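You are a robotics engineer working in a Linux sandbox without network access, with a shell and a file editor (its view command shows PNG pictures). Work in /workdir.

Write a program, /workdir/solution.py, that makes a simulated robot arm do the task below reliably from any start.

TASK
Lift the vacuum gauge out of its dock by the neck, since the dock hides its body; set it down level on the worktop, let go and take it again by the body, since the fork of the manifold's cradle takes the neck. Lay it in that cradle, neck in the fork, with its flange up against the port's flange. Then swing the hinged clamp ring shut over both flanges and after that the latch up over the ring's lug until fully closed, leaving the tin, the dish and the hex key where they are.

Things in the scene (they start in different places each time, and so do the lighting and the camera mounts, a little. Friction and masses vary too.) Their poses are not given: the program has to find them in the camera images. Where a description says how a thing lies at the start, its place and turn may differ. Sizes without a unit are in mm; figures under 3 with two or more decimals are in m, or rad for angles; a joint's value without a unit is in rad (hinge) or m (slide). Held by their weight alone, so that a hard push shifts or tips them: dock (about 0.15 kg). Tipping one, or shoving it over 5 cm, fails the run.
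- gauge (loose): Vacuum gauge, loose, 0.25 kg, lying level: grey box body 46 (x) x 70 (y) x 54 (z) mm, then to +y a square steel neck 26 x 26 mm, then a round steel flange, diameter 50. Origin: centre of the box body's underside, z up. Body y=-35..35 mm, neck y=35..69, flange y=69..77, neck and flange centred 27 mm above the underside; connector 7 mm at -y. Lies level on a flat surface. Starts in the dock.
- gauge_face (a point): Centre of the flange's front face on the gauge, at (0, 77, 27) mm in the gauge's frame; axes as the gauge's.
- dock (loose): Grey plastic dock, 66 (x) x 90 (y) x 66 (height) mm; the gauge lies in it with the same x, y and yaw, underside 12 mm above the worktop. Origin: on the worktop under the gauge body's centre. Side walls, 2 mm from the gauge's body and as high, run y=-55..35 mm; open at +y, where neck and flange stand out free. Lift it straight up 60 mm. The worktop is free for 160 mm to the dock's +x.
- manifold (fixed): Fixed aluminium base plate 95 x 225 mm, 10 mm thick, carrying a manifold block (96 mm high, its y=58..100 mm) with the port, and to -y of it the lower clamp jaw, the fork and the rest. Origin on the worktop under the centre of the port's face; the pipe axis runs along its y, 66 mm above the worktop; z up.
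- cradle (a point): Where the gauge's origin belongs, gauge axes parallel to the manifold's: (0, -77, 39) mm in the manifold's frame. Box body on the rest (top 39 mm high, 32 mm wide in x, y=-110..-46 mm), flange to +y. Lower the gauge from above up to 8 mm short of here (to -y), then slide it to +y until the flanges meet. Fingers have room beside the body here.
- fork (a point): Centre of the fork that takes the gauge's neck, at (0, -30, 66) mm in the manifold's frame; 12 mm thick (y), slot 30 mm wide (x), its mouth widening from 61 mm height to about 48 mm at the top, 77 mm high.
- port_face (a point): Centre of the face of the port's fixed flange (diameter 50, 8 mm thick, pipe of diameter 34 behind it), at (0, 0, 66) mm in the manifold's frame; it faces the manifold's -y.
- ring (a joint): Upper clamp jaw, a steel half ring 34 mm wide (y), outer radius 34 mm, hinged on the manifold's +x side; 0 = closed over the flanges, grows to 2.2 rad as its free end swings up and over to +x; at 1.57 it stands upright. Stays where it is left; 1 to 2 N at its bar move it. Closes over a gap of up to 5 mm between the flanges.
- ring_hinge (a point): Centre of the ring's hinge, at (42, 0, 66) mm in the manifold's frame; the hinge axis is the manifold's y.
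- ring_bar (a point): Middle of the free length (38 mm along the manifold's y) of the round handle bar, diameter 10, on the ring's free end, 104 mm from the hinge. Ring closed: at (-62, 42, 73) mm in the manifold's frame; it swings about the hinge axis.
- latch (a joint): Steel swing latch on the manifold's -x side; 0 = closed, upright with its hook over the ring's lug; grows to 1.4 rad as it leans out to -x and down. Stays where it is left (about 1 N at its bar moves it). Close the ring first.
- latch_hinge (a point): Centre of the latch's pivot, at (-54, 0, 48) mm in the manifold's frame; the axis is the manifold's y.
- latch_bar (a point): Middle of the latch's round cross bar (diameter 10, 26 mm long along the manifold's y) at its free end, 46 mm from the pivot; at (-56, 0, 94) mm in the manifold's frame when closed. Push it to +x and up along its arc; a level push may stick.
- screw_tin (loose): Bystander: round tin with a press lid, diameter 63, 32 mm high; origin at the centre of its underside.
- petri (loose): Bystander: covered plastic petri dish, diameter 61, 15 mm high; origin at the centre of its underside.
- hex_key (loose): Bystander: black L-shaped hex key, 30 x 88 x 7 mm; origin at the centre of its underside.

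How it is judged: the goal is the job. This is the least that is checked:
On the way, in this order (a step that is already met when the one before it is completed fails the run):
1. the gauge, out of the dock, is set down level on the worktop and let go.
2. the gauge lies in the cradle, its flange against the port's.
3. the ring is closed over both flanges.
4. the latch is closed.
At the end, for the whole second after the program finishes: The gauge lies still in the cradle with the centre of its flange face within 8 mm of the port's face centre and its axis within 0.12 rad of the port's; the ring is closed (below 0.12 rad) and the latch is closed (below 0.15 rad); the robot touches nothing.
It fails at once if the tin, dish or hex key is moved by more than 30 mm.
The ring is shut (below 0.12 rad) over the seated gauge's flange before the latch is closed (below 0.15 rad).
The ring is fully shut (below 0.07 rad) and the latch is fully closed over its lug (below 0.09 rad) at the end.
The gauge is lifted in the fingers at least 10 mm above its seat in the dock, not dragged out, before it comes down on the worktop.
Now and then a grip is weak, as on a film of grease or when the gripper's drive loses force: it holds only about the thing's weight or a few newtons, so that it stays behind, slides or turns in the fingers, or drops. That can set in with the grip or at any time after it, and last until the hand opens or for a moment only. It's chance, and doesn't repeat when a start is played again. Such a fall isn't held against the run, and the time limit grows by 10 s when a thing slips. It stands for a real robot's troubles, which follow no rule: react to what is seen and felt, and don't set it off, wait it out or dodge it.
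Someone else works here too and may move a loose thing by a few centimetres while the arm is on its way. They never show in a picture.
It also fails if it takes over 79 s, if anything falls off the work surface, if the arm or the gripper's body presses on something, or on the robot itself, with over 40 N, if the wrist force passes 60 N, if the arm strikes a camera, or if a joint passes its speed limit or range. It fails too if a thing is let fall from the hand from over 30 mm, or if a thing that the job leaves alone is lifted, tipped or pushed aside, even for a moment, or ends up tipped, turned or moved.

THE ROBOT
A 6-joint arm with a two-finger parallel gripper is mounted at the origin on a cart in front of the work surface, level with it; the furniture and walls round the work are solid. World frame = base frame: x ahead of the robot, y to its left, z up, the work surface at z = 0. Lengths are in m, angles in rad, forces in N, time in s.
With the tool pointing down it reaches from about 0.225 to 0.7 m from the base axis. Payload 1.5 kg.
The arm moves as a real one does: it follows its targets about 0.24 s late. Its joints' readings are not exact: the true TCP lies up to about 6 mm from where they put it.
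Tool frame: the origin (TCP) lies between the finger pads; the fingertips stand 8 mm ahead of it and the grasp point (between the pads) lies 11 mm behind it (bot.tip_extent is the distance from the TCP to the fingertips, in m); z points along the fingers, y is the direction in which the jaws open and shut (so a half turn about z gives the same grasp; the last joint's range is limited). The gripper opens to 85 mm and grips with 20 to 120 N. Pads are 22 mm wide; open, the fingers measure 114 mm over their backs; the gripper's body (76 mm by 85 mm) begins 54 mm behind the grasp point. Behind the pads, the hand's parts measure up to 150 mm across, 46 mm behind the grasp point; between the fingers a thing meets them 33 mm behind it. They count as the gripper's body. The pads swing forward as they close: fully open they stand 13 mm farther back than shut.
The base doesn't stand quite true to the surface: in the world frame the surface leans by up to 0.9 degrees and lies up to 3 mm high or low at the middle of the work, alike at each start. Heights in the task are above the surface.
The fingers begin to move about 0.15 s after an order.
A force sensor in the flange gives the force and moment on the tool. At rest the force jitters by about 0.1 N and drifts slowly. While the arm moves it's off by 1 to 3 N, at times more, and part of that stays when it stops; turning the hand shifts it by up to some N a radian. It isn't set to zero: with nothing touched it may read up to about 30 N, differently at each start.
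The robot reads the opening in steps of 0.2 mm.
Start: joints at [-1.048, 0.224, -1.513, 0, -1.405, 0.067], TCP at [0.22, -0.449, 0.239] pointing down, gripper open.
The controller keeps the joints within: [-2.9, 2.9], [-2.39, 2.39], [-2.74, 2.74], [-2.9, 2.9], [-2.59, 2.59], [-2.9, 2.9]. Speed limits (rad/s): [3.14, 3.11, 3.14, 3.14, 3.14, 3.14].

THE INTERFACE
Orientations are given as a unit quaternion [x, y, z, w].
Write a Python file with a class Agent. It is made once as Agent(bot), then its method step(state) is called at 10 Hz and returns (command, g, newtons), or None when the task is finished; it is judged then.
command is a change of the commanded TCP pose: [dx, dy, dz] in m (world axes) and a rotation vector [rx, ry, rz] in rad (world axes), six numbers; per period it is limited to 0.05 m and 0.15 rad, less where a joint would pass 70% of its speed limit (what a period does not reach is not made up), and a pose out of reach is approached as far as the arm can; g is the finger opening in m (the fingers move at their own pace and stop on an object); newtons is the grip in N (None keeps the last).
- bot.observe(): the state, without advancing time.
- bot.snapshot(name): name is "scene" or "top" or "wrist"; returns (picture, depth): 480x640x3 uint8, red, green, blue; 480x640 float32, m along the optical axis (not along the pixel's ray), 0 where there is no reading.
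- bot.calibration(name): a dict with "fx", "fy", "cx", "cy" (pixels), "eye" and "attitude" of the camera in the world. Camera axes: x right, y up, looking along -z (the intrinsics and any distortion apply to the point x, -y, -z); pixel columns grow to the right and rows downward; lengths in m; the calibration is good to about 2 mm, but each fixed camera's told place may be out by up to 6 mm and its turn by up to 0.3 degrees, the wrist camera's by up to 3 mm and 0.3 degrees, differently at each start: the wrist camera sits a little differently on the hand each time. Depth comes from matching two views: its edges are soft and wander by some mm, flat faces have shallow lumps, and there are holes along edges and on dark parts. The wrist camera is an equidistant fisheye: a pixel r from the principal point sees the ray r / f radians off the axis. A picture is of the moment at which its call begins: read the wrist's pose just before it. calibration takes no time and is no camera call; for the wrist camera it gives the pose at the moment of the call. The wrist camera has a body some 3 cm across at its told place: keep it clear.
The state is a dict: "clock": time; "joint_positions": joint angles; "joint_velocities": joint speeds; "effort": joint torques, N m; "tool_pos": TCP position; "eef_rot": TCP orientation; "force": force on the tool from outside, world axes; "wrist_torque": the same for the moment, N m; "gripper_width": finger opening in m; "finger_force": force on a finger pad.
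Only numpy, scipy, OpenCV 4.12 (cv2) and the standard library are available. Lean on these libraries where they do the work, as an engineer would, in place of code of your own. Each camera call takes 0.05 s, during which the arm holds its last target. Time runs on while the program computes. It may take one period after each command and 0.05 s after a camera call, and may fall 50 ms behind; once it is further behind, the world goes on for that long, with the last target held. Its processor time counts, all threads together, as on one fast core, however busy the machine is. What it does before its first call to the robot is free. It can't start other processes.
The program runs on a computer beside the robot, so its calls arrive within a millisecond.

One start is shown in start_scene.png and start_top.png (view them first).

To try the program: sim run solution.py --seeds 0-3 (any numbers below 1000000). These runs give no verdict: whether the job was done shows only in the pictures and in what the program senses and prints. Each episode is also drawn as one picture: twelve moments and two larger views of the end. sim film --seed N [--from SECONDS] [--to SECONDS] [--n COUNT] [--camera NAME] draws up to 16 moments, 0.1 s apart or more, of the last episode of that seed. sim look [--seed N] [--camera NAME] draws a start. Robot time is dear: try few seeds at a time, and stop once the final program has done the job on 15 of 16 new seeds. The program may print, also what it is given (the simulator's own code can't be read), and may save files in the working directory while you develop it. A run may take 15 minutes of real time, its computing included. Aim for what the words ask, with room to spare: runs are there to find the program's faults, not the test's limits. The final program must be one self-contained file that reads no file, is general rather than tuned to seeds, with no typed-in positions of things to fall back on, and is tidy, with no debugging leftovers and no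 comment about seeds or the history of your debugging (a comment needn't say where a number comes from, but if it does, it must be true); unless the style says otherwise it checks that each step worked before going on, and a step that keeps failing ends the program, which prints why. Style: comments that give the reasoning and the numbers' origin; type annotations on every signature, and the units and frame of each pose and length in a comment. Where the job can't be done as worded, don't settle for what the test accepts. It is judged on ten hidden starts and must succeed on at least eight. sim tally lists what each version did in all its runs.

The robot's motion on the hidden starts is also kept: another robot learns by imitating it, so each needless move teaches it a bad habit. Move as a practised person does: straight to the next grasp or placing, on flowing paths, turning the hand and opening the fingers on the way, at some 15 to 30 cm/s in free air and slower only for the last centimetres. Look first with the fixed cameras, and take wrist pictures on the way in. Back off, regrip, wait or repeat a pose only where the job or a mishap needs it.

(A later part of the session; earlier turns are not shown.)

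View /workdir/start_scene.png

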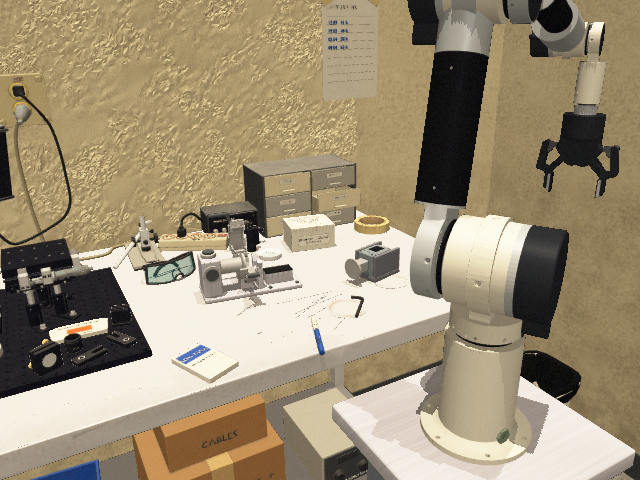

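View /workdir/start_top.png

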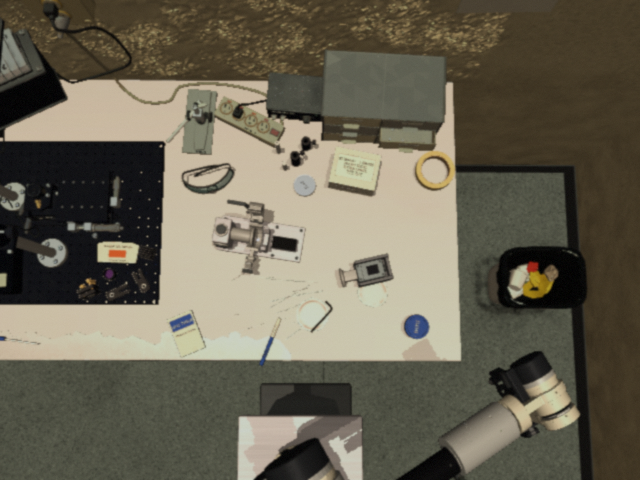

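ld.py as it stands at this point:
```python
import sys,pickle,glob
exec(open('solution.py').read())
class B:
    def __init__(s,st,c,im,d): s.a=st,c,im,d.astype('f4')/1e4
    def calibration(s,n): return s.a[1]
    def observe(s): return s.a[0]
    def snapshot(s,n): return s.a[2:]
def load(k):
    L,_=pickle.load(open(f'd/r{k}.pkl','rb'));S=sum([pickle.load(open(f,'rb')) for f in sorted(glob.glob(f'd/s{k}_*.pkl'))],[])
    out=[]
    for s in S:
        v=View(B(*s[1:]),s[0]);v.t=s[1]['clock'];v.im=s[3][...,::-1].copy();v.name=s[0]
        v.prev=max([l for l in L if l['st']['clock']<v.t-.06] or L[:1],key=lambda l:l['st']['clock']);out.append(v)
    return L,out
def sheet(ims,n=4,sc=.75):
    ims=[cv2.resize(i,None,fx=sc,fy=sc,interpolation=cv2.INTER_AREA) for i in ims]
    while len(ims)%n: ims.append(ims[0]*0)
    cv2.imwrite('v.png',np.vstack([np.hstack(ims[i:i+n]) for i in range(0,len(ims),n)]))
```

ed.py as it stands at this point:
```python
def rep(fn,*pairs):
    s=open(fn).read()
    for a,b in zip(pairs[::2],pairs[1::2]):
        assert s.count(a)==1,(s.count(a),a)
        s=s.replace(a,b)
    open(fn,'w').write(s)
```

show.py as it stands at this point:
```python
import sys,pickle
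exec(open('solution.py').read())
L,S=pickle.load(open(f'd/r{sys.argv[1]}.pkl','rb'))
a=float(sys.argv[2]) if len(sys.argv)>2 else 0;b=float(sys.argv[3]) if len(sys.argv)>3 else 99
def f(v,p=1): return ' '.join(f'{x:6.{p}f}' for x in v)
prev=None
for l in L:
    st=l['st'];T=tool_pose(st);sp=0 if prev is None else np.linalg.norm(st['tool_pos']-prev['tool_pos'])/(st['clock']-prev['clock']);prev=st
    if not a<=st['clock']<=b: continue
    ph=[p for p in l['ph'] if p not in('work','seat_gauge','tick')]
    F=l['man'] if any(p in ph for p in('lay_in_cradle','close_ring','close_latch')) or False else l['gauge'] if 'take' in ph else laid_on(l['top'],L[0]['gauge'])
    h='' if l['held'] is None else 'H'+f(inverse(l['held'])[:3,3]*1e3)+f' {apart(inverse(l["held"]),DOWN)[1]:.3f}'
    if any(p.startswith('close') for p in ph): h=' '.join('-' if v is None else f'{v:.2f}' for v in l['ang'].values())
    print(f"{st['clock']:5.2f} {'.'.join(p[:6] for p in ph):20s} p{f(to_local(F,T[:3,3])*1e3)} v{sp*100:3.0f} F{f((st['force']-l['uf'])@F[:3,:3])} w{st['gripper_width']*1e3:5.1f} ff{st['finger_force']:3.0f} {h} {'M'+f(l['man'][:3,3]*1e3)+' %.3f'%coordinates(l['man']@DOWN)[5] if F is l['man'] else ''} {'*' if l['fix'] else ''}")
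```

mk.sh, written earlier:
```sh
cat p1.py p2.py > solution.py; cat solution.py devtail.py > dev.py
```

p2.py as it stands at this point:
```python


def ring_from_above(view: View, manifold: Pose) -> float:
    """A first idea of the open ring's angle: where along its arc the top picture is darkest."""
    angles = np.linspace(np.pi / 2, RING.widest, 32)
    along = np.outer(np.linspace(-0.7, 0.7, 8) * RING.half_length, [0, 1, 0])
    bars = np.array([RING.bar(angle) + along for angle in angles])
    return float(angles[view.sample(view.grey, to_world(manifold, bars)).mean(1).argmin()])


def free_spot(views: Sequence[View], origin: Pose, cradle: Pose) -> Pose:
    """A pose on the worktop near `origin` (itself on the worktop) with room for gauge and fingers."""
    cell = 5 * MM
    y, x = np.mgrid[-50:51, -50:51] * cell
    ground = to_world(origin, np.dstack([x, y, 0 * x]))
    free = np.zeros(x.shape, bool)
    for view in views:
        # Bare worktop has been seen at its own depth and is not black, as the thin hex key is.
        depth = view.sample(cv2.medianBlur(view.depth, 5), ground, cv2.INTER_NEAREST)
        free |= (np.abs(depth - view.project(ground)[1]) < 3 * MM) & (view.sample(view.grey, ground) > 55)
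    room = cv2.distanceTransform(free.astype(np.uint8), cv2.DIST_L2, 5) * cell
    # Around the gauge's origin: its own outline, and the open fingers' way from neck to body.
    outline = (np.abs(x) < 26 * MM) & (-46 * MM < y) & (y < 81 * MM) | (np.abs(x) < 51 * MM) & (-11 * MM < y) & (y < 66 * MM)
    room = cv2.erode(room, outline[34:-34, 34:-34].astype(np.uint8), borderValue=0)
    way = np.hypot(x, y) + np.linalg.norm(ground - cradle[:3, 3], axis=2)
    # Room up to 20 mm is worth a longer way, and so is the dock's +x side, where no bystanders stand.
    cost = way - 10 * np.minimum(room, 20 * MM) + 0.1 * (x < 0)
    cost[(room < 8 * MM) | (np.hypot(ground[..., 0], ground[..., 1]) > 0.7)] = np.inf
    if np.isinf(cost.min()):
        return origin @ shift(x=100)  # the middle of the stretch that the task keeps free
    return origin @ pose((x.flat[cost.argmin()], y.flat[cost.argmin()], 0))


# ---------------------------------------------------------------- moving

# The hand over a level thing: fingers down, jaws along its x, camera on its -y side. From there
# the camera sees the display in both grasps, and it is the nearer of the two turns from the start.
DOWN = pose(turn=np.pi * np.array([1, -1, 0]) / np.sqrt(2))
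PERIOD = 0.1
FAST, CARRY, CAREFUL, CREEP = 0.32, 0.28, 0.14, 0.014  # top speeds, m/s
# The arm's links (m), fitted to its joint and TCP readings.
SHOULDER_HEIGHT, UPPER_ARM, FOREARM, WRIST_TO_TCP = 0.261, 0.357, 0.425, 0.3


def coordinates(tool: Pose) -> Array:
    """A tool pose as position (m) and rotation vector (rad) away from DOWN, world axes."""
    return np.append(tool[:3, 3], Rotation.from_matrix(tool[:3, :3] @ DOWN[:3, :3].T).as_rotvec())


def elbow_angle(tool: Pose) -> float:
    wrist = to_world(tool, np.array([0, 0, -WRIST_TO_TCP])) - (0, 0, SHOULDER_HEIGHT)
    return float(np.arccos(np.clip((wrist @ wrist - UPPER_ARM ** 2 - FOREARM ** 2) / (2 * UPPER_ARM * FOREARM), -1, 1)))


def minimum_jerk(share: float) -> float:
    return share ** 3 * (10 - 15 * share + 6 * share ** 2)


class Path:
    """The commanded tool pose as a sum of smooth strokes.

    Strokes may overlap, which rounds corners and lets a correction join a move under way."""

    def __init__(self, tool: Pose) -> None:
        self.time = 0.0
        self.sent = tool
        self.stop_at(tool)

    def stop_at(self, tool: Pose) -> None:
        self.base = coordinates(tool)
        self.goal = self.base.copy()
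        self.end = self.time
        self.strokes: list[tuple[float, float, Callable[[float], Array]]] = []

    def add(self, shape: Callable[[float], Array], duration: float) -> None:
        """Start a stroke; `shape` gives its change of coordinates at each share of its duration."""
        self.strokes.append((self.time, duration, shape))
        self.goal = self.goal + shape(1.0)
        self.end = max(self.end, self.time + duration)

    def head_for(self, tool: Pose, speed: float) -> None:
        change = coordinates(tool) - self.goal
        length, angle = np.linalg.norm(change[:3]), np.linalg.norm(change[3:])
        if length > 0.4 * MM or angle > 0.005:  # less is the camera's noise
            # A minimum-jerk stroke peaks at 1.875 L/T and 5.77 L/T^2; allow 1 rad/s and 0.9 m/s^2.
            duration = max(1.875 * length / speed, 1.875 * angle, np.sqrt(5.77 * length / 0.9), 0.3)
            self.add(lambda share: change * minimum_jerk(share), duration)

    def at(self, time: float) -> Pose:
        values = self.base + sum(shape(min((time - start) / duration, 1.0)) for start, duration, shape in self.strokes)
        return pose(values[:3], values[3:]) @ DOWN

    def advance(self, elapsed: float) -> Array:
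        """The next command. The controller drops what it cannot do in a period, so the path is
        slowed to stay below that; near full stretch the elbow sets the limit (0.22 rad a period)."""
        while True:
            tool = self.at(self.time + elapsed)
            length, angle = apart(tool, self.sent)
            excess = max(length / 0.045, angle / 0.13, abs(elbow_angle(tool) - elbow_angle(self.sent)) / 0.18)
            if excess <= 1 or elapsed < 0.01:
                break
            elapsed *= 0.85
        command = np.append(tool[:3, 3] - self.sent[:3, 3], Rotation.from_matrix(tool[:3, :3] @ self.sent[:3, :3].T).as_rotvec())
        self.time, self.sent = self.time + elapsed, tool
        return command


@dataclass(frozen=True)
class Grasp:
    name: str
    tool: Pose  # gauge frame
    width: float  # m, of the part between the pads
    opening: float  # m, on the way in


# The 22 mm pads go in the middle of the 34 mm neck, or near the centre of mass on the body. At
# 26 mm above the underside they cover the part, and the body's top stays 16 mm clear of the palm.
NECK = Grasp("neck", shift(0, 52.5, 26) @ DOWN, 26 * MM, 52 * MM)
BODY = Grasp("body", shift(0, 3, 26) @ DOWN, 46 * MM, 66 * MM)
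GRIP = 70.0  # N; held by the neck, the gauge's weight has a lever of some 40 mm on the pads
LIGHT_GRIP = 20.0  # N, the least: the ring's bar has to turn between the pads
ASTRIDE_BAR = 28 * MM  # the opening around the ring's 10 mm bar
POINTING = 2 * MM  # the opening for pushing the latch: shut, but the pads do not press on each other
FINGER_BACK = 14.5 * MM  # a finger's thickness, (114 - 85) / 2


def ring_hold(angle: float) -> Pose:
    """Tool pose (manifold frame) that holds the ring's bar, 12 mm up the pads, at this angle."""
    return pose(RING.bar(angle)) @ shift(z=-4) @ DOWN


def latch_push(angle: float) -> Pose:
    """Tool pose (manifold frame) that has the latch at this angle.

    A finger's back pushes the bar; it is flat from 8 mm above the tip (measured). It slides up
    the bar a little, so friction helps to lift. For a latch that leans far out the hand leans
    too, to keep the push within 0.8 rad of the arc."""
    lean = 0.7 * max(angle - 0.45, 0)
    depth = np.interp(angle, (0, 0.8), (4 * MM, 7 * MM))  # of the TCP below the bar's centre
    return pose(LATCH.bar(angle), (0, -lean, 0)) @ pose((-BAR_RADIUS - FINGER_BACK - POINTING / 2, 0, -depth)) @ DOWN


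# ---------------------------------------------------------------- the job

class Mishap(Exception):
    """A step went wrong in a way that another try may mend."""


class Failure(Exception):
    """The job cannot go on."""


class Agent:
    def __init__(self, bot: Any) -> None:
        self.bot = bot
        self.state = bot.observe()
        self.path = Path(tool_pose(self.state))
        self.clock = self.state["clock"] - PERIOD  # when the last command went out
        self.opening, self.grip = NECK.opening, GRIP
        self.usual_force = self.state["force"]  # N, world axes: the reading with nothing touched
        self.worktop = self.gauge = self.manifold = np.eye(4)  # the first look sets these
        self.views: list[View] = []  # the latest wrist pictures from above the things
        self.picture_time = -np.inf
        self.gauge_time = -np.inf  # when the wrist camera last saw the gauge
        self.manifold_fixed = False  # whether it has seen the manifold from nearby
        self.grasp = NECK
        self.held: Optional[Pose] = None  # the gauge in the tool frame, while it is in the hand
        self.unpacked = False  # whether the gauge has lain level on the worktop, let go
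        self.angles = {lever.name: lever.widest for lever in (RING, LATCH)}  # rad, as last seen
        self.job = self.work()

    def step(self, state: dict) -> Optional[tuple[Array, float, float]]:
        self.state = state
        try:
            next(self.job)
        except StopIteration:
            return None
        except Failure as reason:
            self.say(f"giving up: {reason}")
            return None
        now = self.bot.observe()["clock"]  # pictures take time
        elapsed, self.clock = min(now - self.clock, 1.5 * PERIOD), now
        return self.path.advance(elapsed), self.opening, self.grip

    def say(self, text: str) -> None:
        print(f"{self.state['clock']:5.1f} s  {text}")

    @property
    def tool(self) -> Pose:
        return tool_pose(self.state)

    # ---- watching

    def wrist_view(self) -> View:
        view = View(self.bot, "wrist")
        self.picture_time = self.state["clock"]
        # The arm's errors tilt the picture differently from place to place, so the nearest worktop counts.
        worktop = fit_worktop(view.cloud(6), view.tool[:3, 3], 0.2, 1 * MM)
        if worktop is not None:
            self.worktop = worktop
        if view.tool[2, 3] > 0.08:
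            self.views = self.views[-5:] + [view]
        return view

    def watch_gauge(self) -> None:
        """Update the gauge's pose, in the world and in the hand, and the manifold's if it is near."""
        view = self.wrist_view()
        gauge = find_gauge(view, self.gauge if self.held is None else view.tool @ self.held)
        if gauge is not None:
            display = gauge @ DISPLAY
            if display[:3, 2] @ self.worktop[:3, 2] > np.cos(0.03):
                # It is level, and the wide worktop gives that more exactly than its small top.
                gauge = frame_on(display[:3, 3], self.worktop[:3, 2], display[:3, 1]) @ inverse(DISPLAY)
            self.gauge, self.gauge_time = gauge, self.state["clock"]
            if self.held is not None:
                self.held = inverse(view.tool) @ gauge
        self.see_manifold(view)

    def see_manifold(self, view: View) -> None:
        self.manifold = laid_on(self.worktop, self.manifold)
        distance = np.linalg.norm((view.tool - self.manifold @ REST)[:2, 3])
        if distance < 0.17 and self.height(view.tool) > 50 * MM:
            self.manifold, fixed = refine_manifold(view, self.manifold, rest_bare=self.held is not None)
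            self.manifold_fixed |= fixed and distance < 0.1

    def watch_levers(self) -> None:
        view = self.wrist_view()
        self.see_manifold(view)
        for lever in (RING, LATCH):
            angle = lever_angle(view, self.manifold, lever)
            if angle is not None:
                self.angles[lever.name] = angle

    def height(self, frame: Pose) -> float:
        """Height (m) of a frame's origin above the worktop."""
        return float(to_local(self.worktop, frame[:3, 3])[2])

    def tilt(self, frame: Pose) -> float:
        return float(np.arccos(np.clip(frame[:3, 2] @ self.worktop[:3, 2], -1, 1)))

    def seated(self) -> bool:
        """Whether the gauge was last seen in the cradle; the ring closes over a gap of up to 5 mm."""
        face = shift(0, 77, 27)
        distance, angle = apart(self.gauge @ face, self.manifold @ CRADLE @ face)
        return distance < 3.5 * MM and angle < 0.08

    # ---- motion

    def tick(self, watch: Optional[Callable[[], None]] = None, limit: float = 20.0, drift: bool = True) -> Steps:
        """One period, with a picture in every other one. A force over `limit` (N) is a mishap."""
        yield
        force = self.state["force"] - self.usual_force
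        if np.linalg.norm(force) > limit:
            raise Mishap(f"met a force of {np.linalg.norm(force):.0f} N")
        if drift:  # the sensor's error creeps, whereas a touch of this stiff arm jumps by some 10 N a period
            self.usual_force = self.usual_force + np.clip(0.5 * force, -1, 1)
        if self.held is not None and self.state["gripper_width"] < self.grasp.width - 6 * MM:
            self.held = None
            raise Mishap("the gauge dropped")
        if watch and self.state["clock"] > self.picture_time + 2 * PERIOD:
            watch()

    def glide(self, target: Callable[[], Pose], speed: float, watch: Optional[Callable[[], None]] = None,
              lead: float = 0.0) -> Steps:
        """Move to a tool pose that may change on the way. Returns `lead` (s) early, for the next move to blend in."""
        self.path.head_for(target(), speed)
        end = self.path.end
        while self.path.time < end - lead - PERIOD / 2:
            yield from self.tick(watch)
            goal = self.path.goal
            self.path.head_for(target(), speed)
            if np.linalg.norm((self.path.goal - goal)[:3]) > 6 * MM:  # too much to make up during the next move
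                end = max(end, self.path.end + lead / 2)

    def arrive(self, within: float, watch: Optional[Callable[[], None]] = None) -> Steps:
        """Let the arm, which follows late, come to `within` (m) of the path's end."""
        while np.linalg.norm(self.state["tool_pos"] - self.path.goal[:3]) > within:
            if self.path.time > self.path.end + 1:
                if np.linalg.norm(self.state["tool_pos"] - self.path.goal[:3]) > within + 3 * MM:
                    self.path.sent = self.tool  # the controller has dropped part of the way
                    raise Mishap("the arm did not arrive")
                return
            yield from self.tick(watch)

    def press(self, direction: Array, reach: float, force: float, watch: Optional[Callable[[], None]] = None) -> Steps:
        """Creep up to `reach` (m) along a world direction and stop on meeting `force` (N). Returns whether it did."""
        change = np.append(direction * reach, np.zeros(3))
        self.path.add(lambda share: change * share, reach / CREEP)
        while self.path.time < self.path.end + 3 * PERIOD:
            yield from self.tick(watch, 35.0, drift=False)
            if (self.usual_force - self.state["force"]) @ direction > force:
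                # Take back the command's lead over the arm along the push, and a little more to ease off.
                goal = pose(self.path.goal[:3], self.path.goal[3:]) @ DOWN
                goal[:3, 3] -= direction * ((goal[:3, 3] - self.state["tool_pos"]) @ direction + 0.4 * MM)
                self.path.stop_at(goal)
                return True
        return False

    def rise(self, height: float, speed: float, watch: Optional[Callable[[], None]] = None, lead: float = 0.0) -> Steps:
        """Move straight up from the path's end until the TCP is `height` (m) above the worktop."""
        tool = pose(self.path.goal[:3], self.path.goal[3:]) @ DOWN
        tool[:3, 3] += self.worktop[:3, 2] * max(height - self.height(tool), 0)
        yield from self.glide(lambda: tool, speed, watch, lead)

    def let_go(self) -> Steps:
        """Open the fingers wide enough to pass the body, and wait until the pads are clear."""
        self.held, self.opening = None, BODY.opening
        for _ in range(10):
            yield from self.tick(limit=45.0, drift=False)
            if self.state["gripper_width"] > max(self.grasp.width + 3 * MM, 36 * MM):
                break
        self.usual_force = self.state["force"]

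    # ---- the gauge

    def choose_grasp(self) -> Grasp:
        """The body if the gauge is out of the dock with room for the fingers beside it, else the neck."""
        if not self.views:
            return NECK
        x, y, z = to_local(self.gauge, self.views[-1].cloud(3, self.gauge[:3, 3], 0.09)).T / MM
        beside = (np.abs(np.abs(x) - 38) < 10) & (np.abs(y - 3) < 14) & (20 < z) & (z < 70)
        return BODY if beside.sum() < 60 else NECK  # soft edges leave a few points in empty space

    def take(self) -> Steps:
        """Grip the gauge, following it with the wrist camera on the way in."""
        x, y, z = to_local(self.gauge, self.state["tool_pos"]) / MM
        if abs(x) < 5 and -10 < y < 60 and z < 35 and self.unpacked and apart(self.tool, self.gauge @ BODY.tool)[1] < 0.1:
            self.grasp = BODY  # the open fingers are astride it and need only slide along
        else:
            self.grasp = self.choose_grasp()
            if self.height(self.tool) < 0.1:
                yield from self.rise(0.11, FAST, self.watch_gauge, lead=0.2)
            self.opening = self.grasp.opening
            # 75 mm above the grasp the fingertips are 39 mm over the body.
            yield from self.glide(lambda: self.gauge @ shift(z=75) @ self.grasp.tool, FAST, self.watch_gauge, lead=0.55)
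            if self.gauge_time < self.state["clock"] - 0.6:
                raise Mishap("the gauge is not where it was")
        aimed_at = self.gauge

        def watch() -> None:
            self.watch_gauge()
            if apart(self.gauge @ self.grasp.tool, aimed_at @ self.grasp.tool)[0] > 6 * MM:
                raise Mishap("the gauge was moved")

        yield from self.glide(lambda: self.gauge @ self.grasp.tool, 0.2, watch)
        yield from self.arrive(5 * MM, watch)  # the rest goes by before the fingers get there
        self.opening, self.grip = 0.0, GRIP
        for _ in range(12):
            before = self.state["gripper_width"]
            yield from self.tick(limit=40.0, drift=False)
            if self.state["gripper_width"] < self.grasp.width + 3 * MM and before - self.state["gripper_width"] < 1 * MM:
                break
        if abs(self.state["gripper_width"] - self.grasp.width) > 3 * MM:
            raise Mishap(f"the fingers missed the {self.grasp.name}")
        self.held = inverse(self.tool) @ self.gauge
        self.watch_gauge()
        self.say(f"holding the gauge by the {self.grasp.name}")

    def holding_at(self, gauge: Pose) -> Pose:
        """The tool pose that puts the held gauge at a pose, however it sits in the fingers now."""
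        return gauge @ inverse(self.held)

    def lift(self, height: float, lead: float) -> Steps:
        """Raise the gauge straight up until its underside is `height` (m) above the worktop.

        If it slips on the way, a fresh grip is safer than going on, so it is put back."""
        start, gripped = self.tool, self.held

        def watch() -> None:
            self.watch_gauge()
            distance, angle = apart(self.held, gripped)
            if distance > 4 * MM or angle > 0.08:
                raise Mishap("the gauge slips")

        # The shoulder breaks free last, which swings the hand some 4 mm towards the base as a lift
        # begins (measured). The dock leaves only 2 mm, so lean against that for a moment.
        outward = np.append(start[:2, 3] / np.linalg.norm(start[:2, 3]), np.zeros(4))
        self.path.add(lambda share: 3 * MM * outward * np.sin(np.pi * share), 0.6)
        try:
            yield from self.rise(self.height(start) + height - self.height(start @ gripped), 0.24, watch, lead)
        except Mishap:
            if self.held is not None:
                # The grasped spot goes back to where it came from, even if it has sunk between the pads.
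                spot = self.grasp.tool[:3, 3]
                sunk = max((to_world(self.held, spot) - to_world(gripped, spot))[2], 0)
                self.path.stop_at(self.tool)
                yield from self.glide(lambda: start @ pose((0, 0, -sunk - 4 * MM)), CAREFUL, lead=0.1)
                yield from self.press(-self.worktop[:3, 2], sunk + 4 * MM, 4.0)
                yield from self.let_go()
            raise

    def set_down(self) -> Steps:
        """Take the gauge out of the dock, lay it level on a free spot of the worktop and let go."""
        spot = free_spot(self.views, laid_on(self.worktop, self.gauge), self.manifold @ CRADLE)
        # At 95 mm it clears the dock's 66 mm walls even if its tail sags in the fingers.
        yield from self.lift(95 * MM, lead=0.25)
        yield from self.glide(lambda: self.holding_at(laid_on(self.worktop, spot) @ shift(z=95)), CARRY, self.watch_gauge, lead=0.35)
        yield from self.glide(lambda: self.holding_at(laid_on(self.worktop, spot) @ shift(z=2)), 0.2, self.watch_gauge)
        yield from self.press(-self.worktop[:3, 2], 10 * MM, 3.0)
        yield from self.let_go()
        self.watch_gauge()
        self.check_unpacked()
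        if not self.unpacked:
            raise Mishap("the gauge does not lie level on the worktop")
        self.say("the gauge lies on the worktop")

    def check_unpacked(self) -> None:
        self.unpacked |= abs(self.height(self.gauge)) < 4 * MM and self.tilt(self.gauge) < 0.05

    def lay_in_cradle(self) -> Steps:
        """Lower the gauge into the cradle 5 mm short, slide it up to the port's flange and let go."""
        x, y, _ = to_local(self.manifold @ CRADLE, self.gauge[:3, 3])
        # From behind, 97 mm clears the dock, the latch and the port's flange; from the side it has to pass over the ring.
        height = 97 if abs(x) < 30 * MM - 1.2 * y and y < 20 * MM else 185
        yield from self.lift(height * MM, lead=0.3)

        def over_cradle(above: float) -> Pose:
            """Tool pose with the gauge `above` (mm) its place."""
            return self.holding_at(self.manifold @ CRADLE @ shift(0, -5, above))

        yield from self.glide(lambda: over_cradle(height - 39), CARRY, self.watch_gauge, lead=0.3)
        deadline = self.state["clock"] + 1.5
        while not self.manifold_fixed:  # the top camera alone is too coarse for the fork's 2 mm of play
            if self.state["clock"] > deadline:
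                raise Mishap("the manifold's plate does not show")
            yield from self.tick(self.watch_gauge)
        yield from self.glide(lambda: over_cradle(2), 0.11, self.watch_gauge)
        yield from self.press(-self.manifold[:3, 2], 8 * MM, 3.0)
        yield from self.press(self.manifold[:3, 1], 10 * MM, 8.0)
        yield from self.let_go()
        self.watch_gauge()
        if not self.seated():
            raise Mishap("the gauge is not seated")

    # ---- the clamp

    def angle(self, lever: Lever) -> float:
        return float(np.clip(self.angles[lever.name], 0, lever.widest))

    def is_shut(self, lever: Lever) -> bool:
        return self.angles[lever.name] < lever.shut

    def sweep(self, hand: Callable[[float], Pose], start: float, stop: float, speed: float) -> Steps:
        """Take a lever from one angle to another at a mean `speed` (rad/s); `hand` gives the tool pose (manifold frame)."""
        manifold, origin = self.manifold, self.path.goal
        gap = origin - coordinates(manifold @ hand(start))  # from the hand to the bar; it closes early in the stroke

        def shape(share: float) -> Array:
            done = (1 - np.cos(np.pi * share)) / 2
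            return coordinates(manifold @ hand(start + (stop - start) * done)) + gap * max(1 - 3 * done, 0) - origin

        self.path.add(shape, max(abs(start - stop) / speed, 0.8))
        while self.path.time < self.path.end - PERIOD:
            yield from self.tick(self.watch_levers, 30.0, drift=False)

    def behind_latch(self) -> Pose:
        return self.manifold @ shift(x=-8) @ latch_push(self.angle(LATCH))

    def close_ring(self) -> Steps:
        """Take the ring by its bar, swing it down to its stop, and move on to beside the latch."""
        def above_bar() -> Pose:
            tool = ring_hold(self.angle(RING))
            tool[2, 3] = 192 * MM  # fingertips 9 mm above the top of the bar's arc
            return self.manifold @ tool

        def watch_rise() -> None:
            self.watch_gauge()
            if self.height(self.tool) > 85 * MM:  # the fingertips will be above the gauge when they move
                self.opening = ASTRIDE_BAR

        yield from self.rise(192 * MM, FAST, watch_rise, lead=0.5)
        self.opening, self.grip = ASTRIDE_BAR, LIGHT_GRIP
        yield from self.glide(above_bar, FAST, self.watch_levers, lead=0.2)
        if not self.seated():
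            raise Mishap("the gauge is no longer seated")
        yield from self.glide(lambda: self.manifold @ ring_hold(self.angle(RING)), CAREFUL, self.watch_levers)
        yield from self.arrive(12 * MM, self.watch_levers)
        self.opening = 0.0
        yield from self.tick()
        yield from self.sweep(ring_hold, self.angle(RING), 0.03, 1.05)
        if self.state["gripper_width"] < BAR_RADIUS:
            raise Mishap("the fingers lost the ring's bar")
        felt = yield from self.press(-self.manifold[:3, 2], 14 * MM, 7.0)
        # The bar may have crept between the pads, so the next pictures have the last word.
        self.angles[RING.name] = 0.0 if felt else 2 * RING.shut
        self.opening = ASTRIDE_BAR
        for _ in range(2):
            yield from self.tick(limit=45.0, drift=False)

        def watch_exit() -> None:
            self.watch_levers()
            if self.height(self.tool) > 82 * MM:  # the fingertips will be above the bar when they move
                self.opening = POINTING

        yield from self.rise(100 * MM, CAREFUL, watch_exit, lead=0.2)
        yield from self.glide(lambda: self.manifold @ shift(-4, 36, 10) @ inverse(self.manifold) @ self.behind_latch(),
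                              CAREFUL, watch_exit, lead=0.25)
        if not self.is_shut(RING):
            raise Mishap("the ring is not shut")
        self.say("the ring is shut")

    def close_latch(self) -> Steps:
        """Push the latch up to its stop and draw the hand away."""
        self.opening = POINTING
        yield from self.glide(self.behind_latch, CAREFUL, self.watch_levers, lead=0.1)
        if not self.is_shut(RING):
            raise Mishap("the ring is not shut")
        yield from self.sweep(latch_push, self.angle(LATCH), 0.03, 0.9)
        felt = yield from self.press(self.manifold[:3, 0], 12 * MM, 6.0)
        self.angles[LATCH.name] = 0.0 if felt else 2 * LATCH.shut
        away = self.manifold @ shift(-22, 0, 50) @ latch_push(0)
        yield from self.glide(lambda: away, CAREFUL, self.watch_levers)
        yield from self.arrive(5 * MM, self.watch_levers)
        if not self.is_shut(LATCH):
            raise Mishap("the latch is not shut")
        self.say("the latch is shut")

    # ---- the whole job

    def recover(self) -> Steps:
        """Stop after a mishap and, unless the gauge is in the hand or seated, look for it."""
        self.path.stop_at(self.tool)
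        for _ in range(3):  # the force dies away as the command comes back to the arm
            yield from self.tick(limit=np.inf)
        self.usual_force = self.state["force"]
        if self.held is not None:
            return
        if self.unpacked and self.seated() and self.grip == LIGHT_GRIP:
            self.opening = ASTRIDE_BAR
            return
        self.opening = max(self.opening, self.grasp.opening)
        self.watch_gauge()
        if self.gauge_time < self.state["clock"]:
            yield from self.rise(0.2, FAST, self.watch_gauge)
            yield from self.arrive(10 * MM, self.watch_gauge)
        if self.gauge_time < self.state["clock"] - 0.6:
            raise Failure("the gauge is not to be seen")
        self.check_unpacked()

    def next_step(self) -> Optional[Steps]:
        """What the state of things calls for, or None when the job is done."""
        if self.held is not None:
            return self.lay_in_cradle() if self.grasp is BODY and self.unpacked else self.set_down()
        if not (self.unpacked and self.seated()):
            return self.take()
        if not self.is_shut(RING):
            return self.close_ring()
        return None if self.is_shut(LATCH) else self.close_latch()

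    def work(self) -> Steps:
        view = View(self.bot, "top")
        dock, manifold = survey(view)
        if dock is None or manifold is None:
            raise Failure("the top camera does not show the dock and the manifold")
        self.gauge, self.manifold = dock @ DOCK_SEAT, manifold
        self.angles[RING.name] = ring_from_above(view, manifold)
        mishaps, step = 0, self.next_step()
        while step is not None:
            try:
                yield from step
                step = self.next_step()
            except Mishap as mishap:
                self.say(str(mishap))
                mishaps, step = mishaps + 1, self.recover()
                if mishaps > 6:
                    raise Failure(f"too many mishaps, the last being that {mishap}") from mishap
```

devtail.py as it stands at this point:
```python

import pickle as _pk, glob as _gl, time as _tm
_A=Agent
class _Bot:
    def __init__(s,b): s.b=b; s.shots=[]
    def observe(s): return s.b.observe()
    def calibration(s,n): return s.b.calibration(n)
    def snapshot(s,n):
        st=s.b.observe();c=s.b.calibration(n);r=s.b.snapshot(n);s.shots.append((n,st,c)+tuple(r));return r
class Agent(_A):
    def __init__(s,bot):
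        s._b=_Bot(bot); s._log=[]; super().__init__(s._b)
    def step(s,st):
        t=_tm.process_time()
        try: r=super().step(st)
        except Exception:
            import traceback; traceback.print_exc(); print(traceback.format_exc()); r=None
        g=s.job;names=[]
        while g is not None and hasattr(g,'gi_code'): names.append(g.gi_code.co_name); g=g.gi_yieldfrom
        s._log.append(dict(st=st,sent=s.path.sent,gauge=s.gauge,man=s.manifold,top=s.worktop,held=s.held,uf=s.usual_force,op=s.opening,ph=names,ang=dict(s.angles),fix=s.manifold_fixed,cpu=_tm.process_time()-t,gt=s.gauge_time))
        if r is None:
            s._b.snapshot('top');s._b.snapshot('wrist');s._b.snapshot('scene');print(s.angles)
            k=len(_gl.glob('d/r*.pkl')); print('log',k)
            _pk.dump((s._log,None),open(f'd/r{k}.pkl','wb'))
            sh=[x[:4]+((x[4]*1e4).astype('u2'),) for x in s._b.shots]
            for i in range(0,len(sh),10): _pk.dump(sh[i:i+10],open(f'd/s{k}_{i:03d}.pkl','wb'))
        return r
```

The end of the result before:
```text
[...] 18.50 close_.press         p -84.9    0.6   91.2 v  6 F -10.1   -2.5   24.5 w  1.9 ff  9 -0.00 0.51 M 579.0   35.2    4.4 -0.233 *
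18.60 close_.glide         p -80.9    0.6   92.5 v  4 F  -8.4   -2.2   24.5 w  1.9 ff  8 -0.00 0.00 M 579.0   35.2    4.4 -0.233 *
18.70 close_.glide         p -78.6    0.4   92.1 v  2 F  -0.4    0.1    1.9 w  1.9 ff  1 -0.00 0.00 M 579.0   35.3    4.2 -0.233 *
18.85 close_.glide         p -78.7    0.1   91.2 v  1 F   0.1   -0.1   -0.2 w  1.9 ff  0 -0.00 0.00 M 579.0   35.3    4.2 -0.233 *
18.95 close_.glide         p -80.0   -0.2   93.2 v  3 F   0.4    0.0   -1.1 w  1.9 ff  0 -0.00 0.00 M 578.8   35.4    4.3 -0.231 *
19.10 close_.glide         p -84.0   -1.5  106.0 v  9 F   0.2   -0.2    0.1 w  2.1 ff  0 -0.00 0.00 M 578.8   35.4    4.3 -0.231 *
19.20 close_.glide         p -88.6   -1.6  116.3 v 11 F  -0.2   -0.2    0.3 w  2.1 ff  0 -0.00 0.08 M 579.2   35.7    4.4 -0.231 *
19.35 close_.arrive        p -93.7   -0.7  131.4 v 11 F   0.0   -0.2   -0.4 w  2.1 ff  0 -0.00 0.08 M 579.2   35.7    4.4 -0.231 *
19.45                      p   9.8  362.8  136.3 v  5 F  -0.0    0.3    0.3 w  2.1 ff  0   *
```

```bash
cd /workdir; cat > t5.py <<'E'
from ld import *
ims=[]
for k in range(10):
    o=pickle.load(open(f'd/g{k}.pkl','rb'));c,im,d=o['top'];v=View(B(o['st'],c,im,d*1e4),'top');D,M=survey(v)
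    angles=np.linspace(.2,1.4,49);al=np.outer(np.linspace(-.7,.7,8)*.013,[0,1,0])
    g=v.sample(v.grey,to_world(M,np.array([LATCH.bar(a)+al for a in angles]))).mean(1)
    print(k,round(ring_from_above(v,M),2),round(angles[g.argmin()],2))
L,V=load(2)
sheet([min(V,key=lambda v:abs(v.t-t)).im for t in (17.6,18.1,18.35,18.7,19.2)]+[V[-2].im],3,1)
E
python3 t5.py
```

View /workdir/v.png

```text
0 2.0 0.48
1 1.73 0.85
2 1.79 0.77
3 1.79 0.72
4 1.79 0.8
5 1.81 0.88
6 1.73 0.88
7 1.69 0.68
8 1.73 0.85
9 1.61 0.82
```

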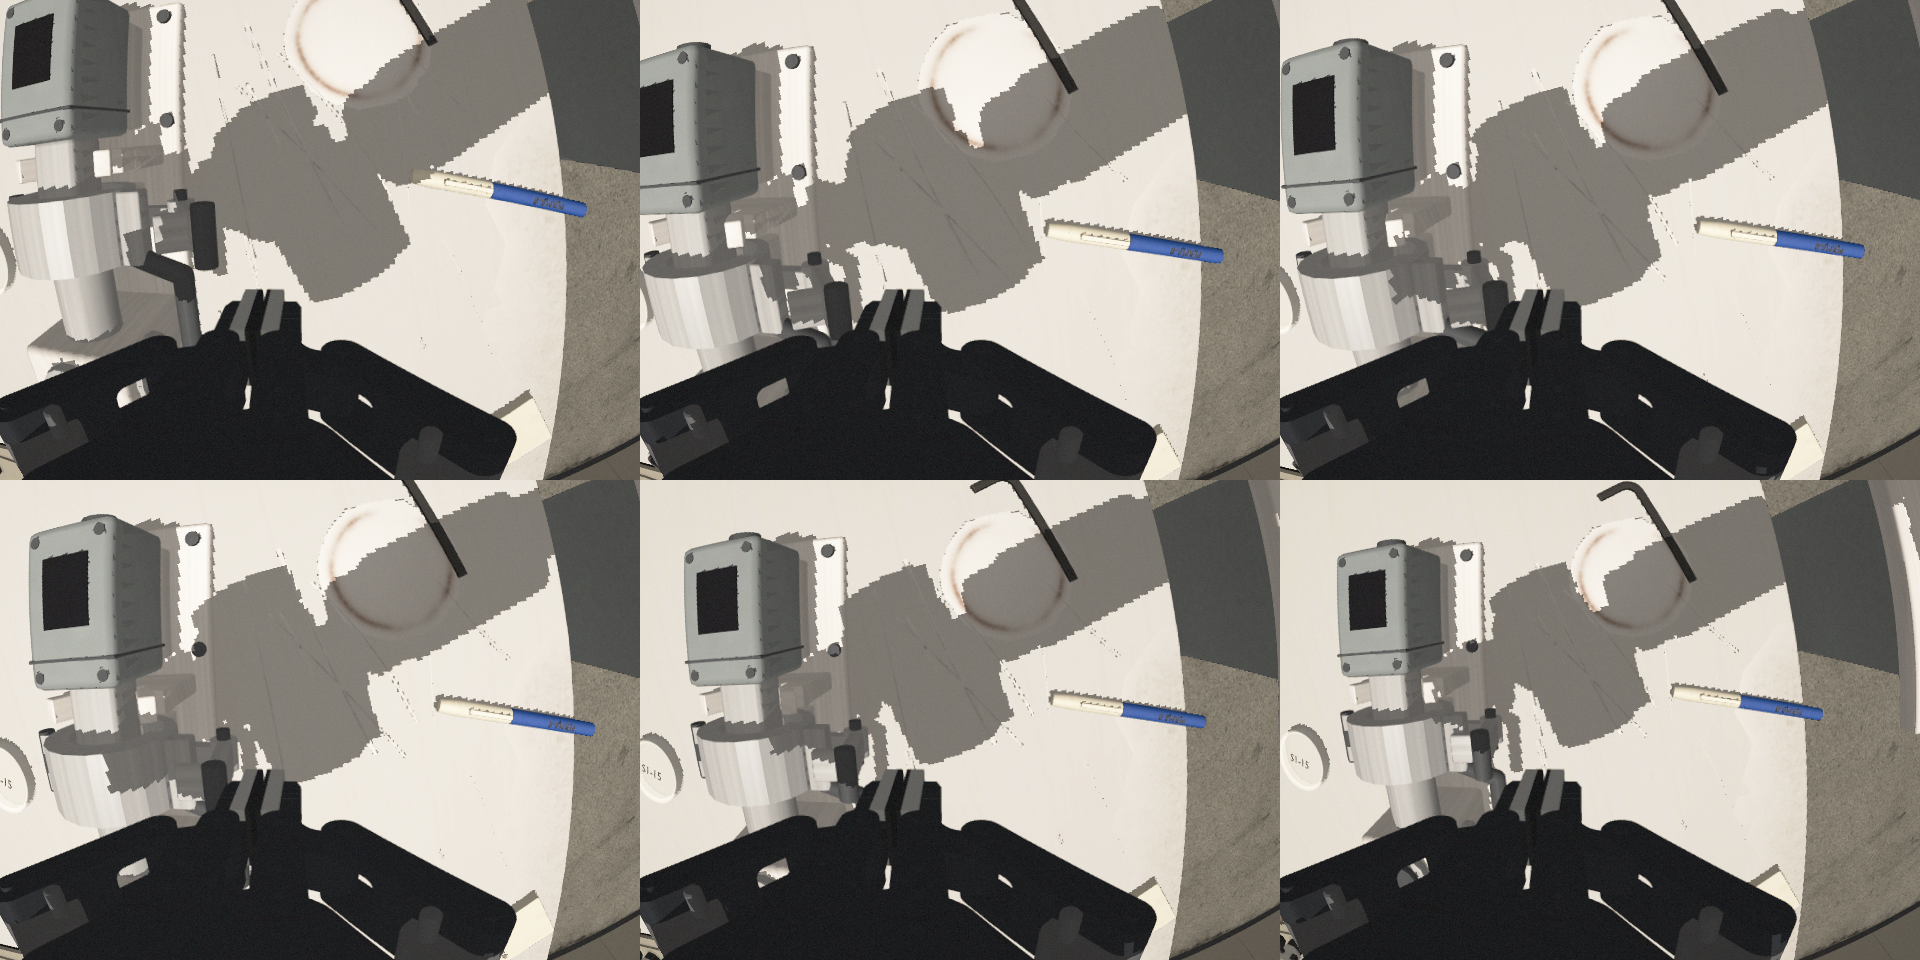

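```bash
cd /workdir; python3 - <<'E'
from ed import rep
s=open('p2.py').read()
a=s.index("LIGHT_GRIP = ");b=s.index("# ---------------------------------------------------------------- the job")
s=s[:a]+'''LIGHT_GRIP = 20.0  # N, the least: a lever's bar has to turn between the pads
ASTRIDE_RING = 28 * MM  # the opening on the way to the ring's bar, 10 mm thick
LOOSE_ON_RING = 13 * MM  # the opening that guides it without squeezing
ASTRIDE_LATCH = 44 * MM  # the opening on the way to the latch's bar, 26 mm long


def ring_hold(angle: float) -> Pose:
    """Tool pose (manifold frame) that holds the ring's bar, 12 mm up the pads, at this angle."""
    return pose(RING.bar(angle)) @ shift(z=-4) @ DOWN


def latch_hold(angle: float) -> Pose:
    """Tool pose (manifold frame) that holds the latch's bar by its ends at this angle.

    Held so, it pivots between the pads and can be lifted along its arc, where the slanted back
    of a finger would wedge. It sits at the pads' lower +x corner, to keep them off the ring's bar."""
    return pose(LATCH.bar(angle), (0, 0, np.pi / 2)) @ shift(0, 3, 2) @ DOWN


'''+s[b:]
a=s.index("    def sweep(self");b=s.index("    # ---- the whole job")
s=s[:a]+'''    def sweep(self, hold: Callable[[float], Pose], start: float, speed: float, squeeze_below: float) -> Steps:
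        """Swing a lever from `start` (rad) to zero at a mean `speed` (rad/s); `hold` gives the tool pose (manifold frame)."""
        manifold, began, duration = self.manifold, self.path.time, max(start / speed, 0.7)
        origin = coordinates(manifold @ hold(start))

        def angle(share: float) -> float:
            return start * (1 + np.cos(np.pi * share)) / 2

        self.path.add(lambda share: coordinates(manifold @ hold(angle(share))) - origin, duration)
        while self.path.time < began + duration - PERIOD / 2:
            if angle((self.path.time - began) / duration) < squeeze_below:
                self.opening = 0.0
            yield from self.tick(self.watch_levers, 30.0, drift=False)

    def close_ring(self) -> Steps:
        """Take the ring by its bar, swing it down to its stop and let go."""
        def above_bar() -> Pose:
            tool = ring_hold(self.angle(RING))
            tool[2, 3] = 194 * MM  # fingertips 11 mm above the top of the bar's arc
            return self.manifold @ tool

        def watch_rise() -> None:
            self.watch_gauge()
            if self.height(self.tool) > 85 * MM:  # the fingertips will be above the gauge when they move
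                self.opening = ASTRIDE_RING

        yield from self.rise(194 * MM, FAST, watch_rise, lead=0.5)
        self.opening, self.grip = ASTRIDE_RING, LIGHT_GRIP
        yield from self.glide(above_bar, FAST, self.watch_levers, lead=0.2)
        if not self.seated():
            raise Mishap("the gauge is no longer seated")
        yield from self.glide(lambda: self.manifold @ ring_hold(self.angle(RING)), CAREFUL, self.watch_levers)
        yield from self.arrive(15 * MM, self.watch_levers)
        # Over the top a pad pushes the loose bar; squeezed, it would roll up the pads and strain the
        # hinge. Lower down the bar moves along the pads, and only their friction can take it there.
        self.opening = LOOSE_ON_RING
        yield from self.sweep(ring_hold, self.angle(RING), 1.05, squeeze_below=0.8)
        yield from self.press_home(RING, -self.manifold[:3, 2], 2 * BAR_RADIUS, ASTRIDE_RING)

    def press_home(self, lever: Lever, direction: Array, width: float, opening: float) -> Steps:
        """Press a lever, held over `width` (m), onto its stop along a world direction, and open to `opening` (m)."""
        felt = yield from self.press(direction, 14 * MM, 9.0)
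        felt &= abs(self.state["gripper_width"] - width) < 3 * MM
        # The bar may have crept between the pads, so the next pictures have the last word.
        self.angles[lever.name] = 0.0 if felt else 2 * lever.shut
        self.opening = opening
        yield from self.tick(limit=45.0, drift=False)
        if not felt:
            raise Mishap(f"the {lever.name}'s stop was not felt")

    def close_latch(self) -> Steps:
        """Take the latch by its bar, swing it up to its stop, let go and draw the hand away."""
        def above_bar() -> Pose:
            tool = latch_hold(self.angle(LATCH))
            tool[2, 3] = 116 * MM  # fingertips 9 mm above the top of the bar's arc
            return self.manifold @ tool

        yield from self.rise(116 * MM, 0.2, self.watch_levers, lead=0.4)
        self.opening = ASTRIDE_LATCH
        yield from self.glide(above_bar, CAREFUL, self.watch_levers, lead=0.3)
        if not self.is_shut(RING):
            raise Mishap("the ring is not shut")
        self.say("the ring is shut")
        yield from self.glide(lambda: self.manifold @ latch_hold(self.angle(LATCH)), CAREFUL, self.watch_levers)
        yield from self.arrive(6 * MM, self.watch_levers)
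        self.opening = 0.0
        yield from self.tick()
        yield from self.sweep(latch_hold, self.angle(LATCH), 0.9, squeeze_below=np.inf)
        yield from self.press_home(LATCH, self.manifold[:3, 0], 2 * LATCH.half_length, ASTRIDE_LATCH)
        yield from self.tick(limit=45.0, drift=False)
        yield from self.rise(150 * MM, 0.2, self.watch_levers)
        yield from self.arrive(5 * MM, self.watch_levers)
        if not (self.is_shut(LATCH) and self.is_shut(RING)):
            raise Mishap("the clamp is not shut")
        self.say("the latch is shut")

'''+s[b:]
open('p2.py','w').write(s)
rep('p2.py',"self.opening = ASTRIDE_BAR\n            return","self.opening = max(self.opening, self.state[\"gripper_width\"] + 15 * MM)\n            return",
"1.875 * angle,","1.875 * angle / 1.5,","allow 1 rad/s and","allow 1.5 rad/s and","angle / 0.13","angle / 0.145",
'''        x, y, _ = to_local(self.manifold @ CRADLE, self.gauge[:3, 3])
        # From behind, 97 mm clears the dock, the latch and the port's flange; from the side it has to pass over the ring.
        height = 97 if abs(x) < 30 * MM - 1.2 * y and y < 20 * MM else 185
''','''        x, y, _ = to_local(self.manifold @ CRADLE, self.gauge[:3, 3]) / MM
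        # From behind, 97 mm clears the dock and the port's flange; from farther ahead it has to pass over the ring.
        height = 97 if y < -25 or (abs(x) < 15 and y < 15) else 185
''','''        def over_cradle(above: float) -> Pose:
            """Tool pose with the gauge `above` (mm) its place."""
            return self.holding_at(self.manifold @ CRADLE @ shift(0, -5, above))

''','''        def over_cradle(above: float, short: float = 5) -> Pose:
            """Tool pose with the gauge `above` and `short` of its place (mm)."""
            return self.holding_at(self.manifold @ CRADLE @ shift(0, -short, above))

        if abs(x) > 15 + 0.6 * abs(y):  # a straight way from the side would graze the open ring
            yield from self.glide(lambda: over_cradle(height - 39, 32), CARRY, self.watch_gauge, lead=0.35)
''')
E
sh mk.sh; sim run dev.py --seeds 1; python3 show.py 3 8 30
```

```text
seed 1: stopped at 21.56 s: the arm or the gripper's body pressed on something with over 40 N (gripper body on ring_c17) (21.56 s, 0.05 s of it while the program computed)
  peaks (forces smoothed over 0.04 s; joint_speed as a share of its limit): {'wrist_N': 59.39, 'joint_speed': 0.33}
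  printed:
      3.4 s  holding the gauge by the neck
      6.1 s  the gauge lies on the worktop
      7.3 s  holding the gauge by the body
     10.7 s  met a force of 32 N
     12.1 s  the gauge slips
     13.5 s  the gauge is no longer seated
     16.6 s  holding the gauge by the body
     16.9 s  met a force of 29 N
     17.6 s  met a force of 24 N
     20.1 s  the gauge is not seated
     21.4 s  met a force of 28 N
     21.4 s  giving up: too many mishaps, the last being that met a force of 28 N
seed 1 drawn, picture: /workdir/pics/film_17_1.png
1 run
Traceback (most recent call last):
  File "/workdir/show.py", line 3, in <module>
    L,S=pickle.load(open(f'd/r{sys.argv[1]}.pkl','rb'))
                    ~~~~^^^^^^^^^^^^^^^^^^^^^^^^^^^^^^
FileNotFoundError: [Errno 2] No such file or directory: 'd/r3.pkl'
```

```bash
cd /workdir; sim film --seed 1 --from 9 --to 14 --n 16 --camera wrist
```

View /workdir/pics/film_17_1.png

```text
picture: /workdir/pics/part_1_1.png
```

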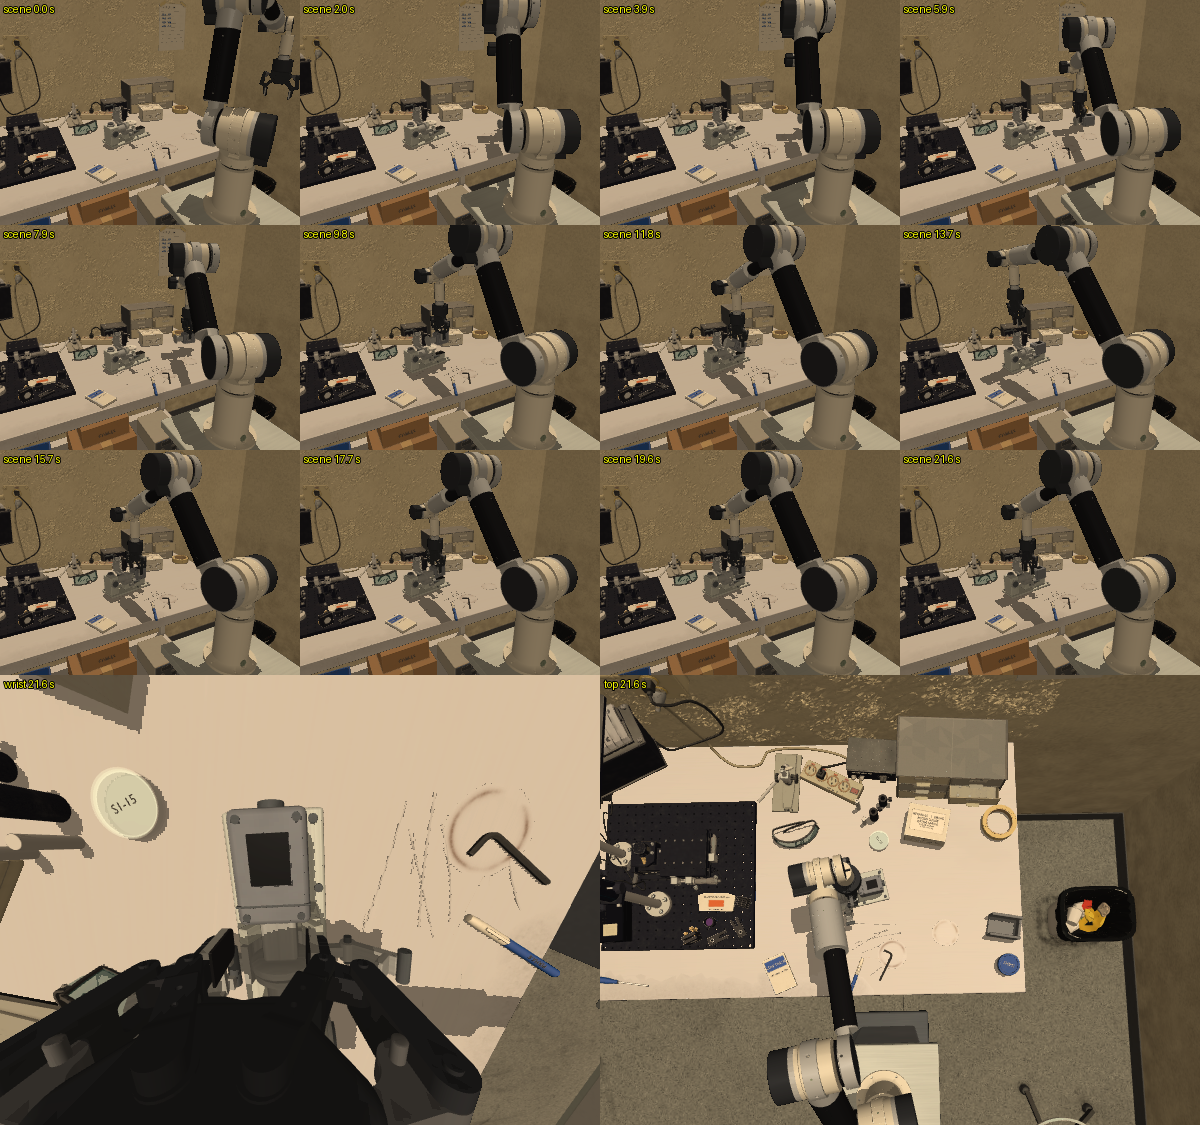

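View /workdir/pics/part_1_1.png

```bash
cd /workdir; python3 - <<'E'
s=open('devtail.py').read()
a=s.index("        if r is None:")
s=s[:a]+'''        if not hasattr(s,'_k'): s._k=len(_gl.glob('d/r*.pkl')); s._n=0; print('log',s._k)
        if r is None: s._b.snapshot('top');s._b.snapshot('wrist');s._b.snapshot('scene');print(s.angles)
        if r is None or len(s._log)%5==1: _pk.dump((s._log,None),open(f'd/r{s._k}.pkl','wb'))
        if s._b.shots:
            _pk.dump([x[:4]+((x[4]*1e4).astype('u2'),) for x in s._b.shots],open(f'd/s{s._k}_{s._n:03d}.pkl','wb'));s._n+=1;s._b.shots=[]
        return r
'''
open('devtail.py','w').write(s)
E
sed -i 's/if mishaps > 6/if mishaps > 0/' p2.py; sh mk.sh; sim run dev.py --seeds 1; python3 show.py 3 8 30
```

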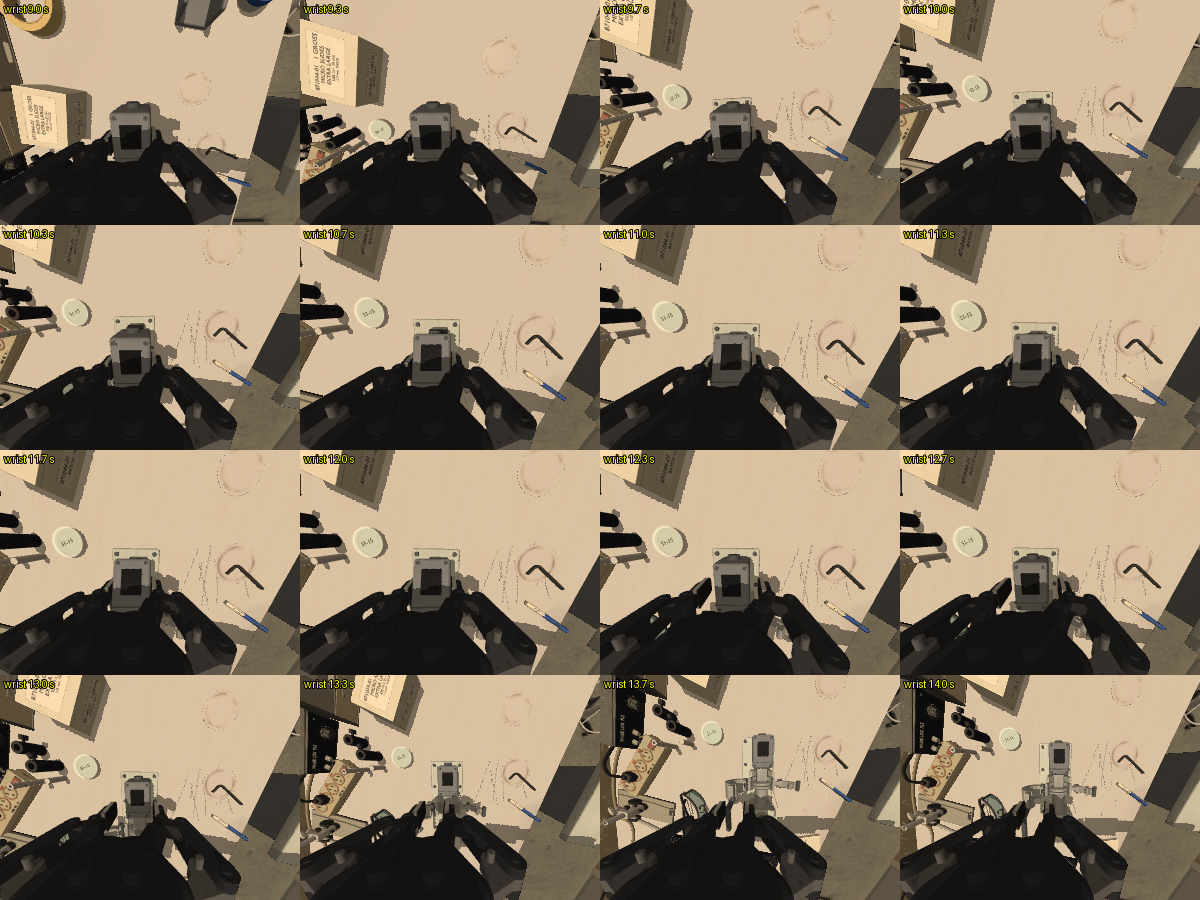

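```text
seed 1: ran (5.45 s, 0.05 s of it while the program computed)
  peaks (forces smoothed over 0.04 s; joint_speed as a share of its limit): {'wrist_N': 9.34, 'joint_speed': 0.33}
  printed:
    log 3
      3.4 s  holding the gauge by the neck
      4.0 s  the gauge dropped
      4.0 s  giving up: too many mishaps, the last being that the gauge dropped
    {'ring': 1.7331714682671813, 'latch': 1.4}
seed 1 drawn, picture: /workdir/pics/film_18_1.png
1 run
```

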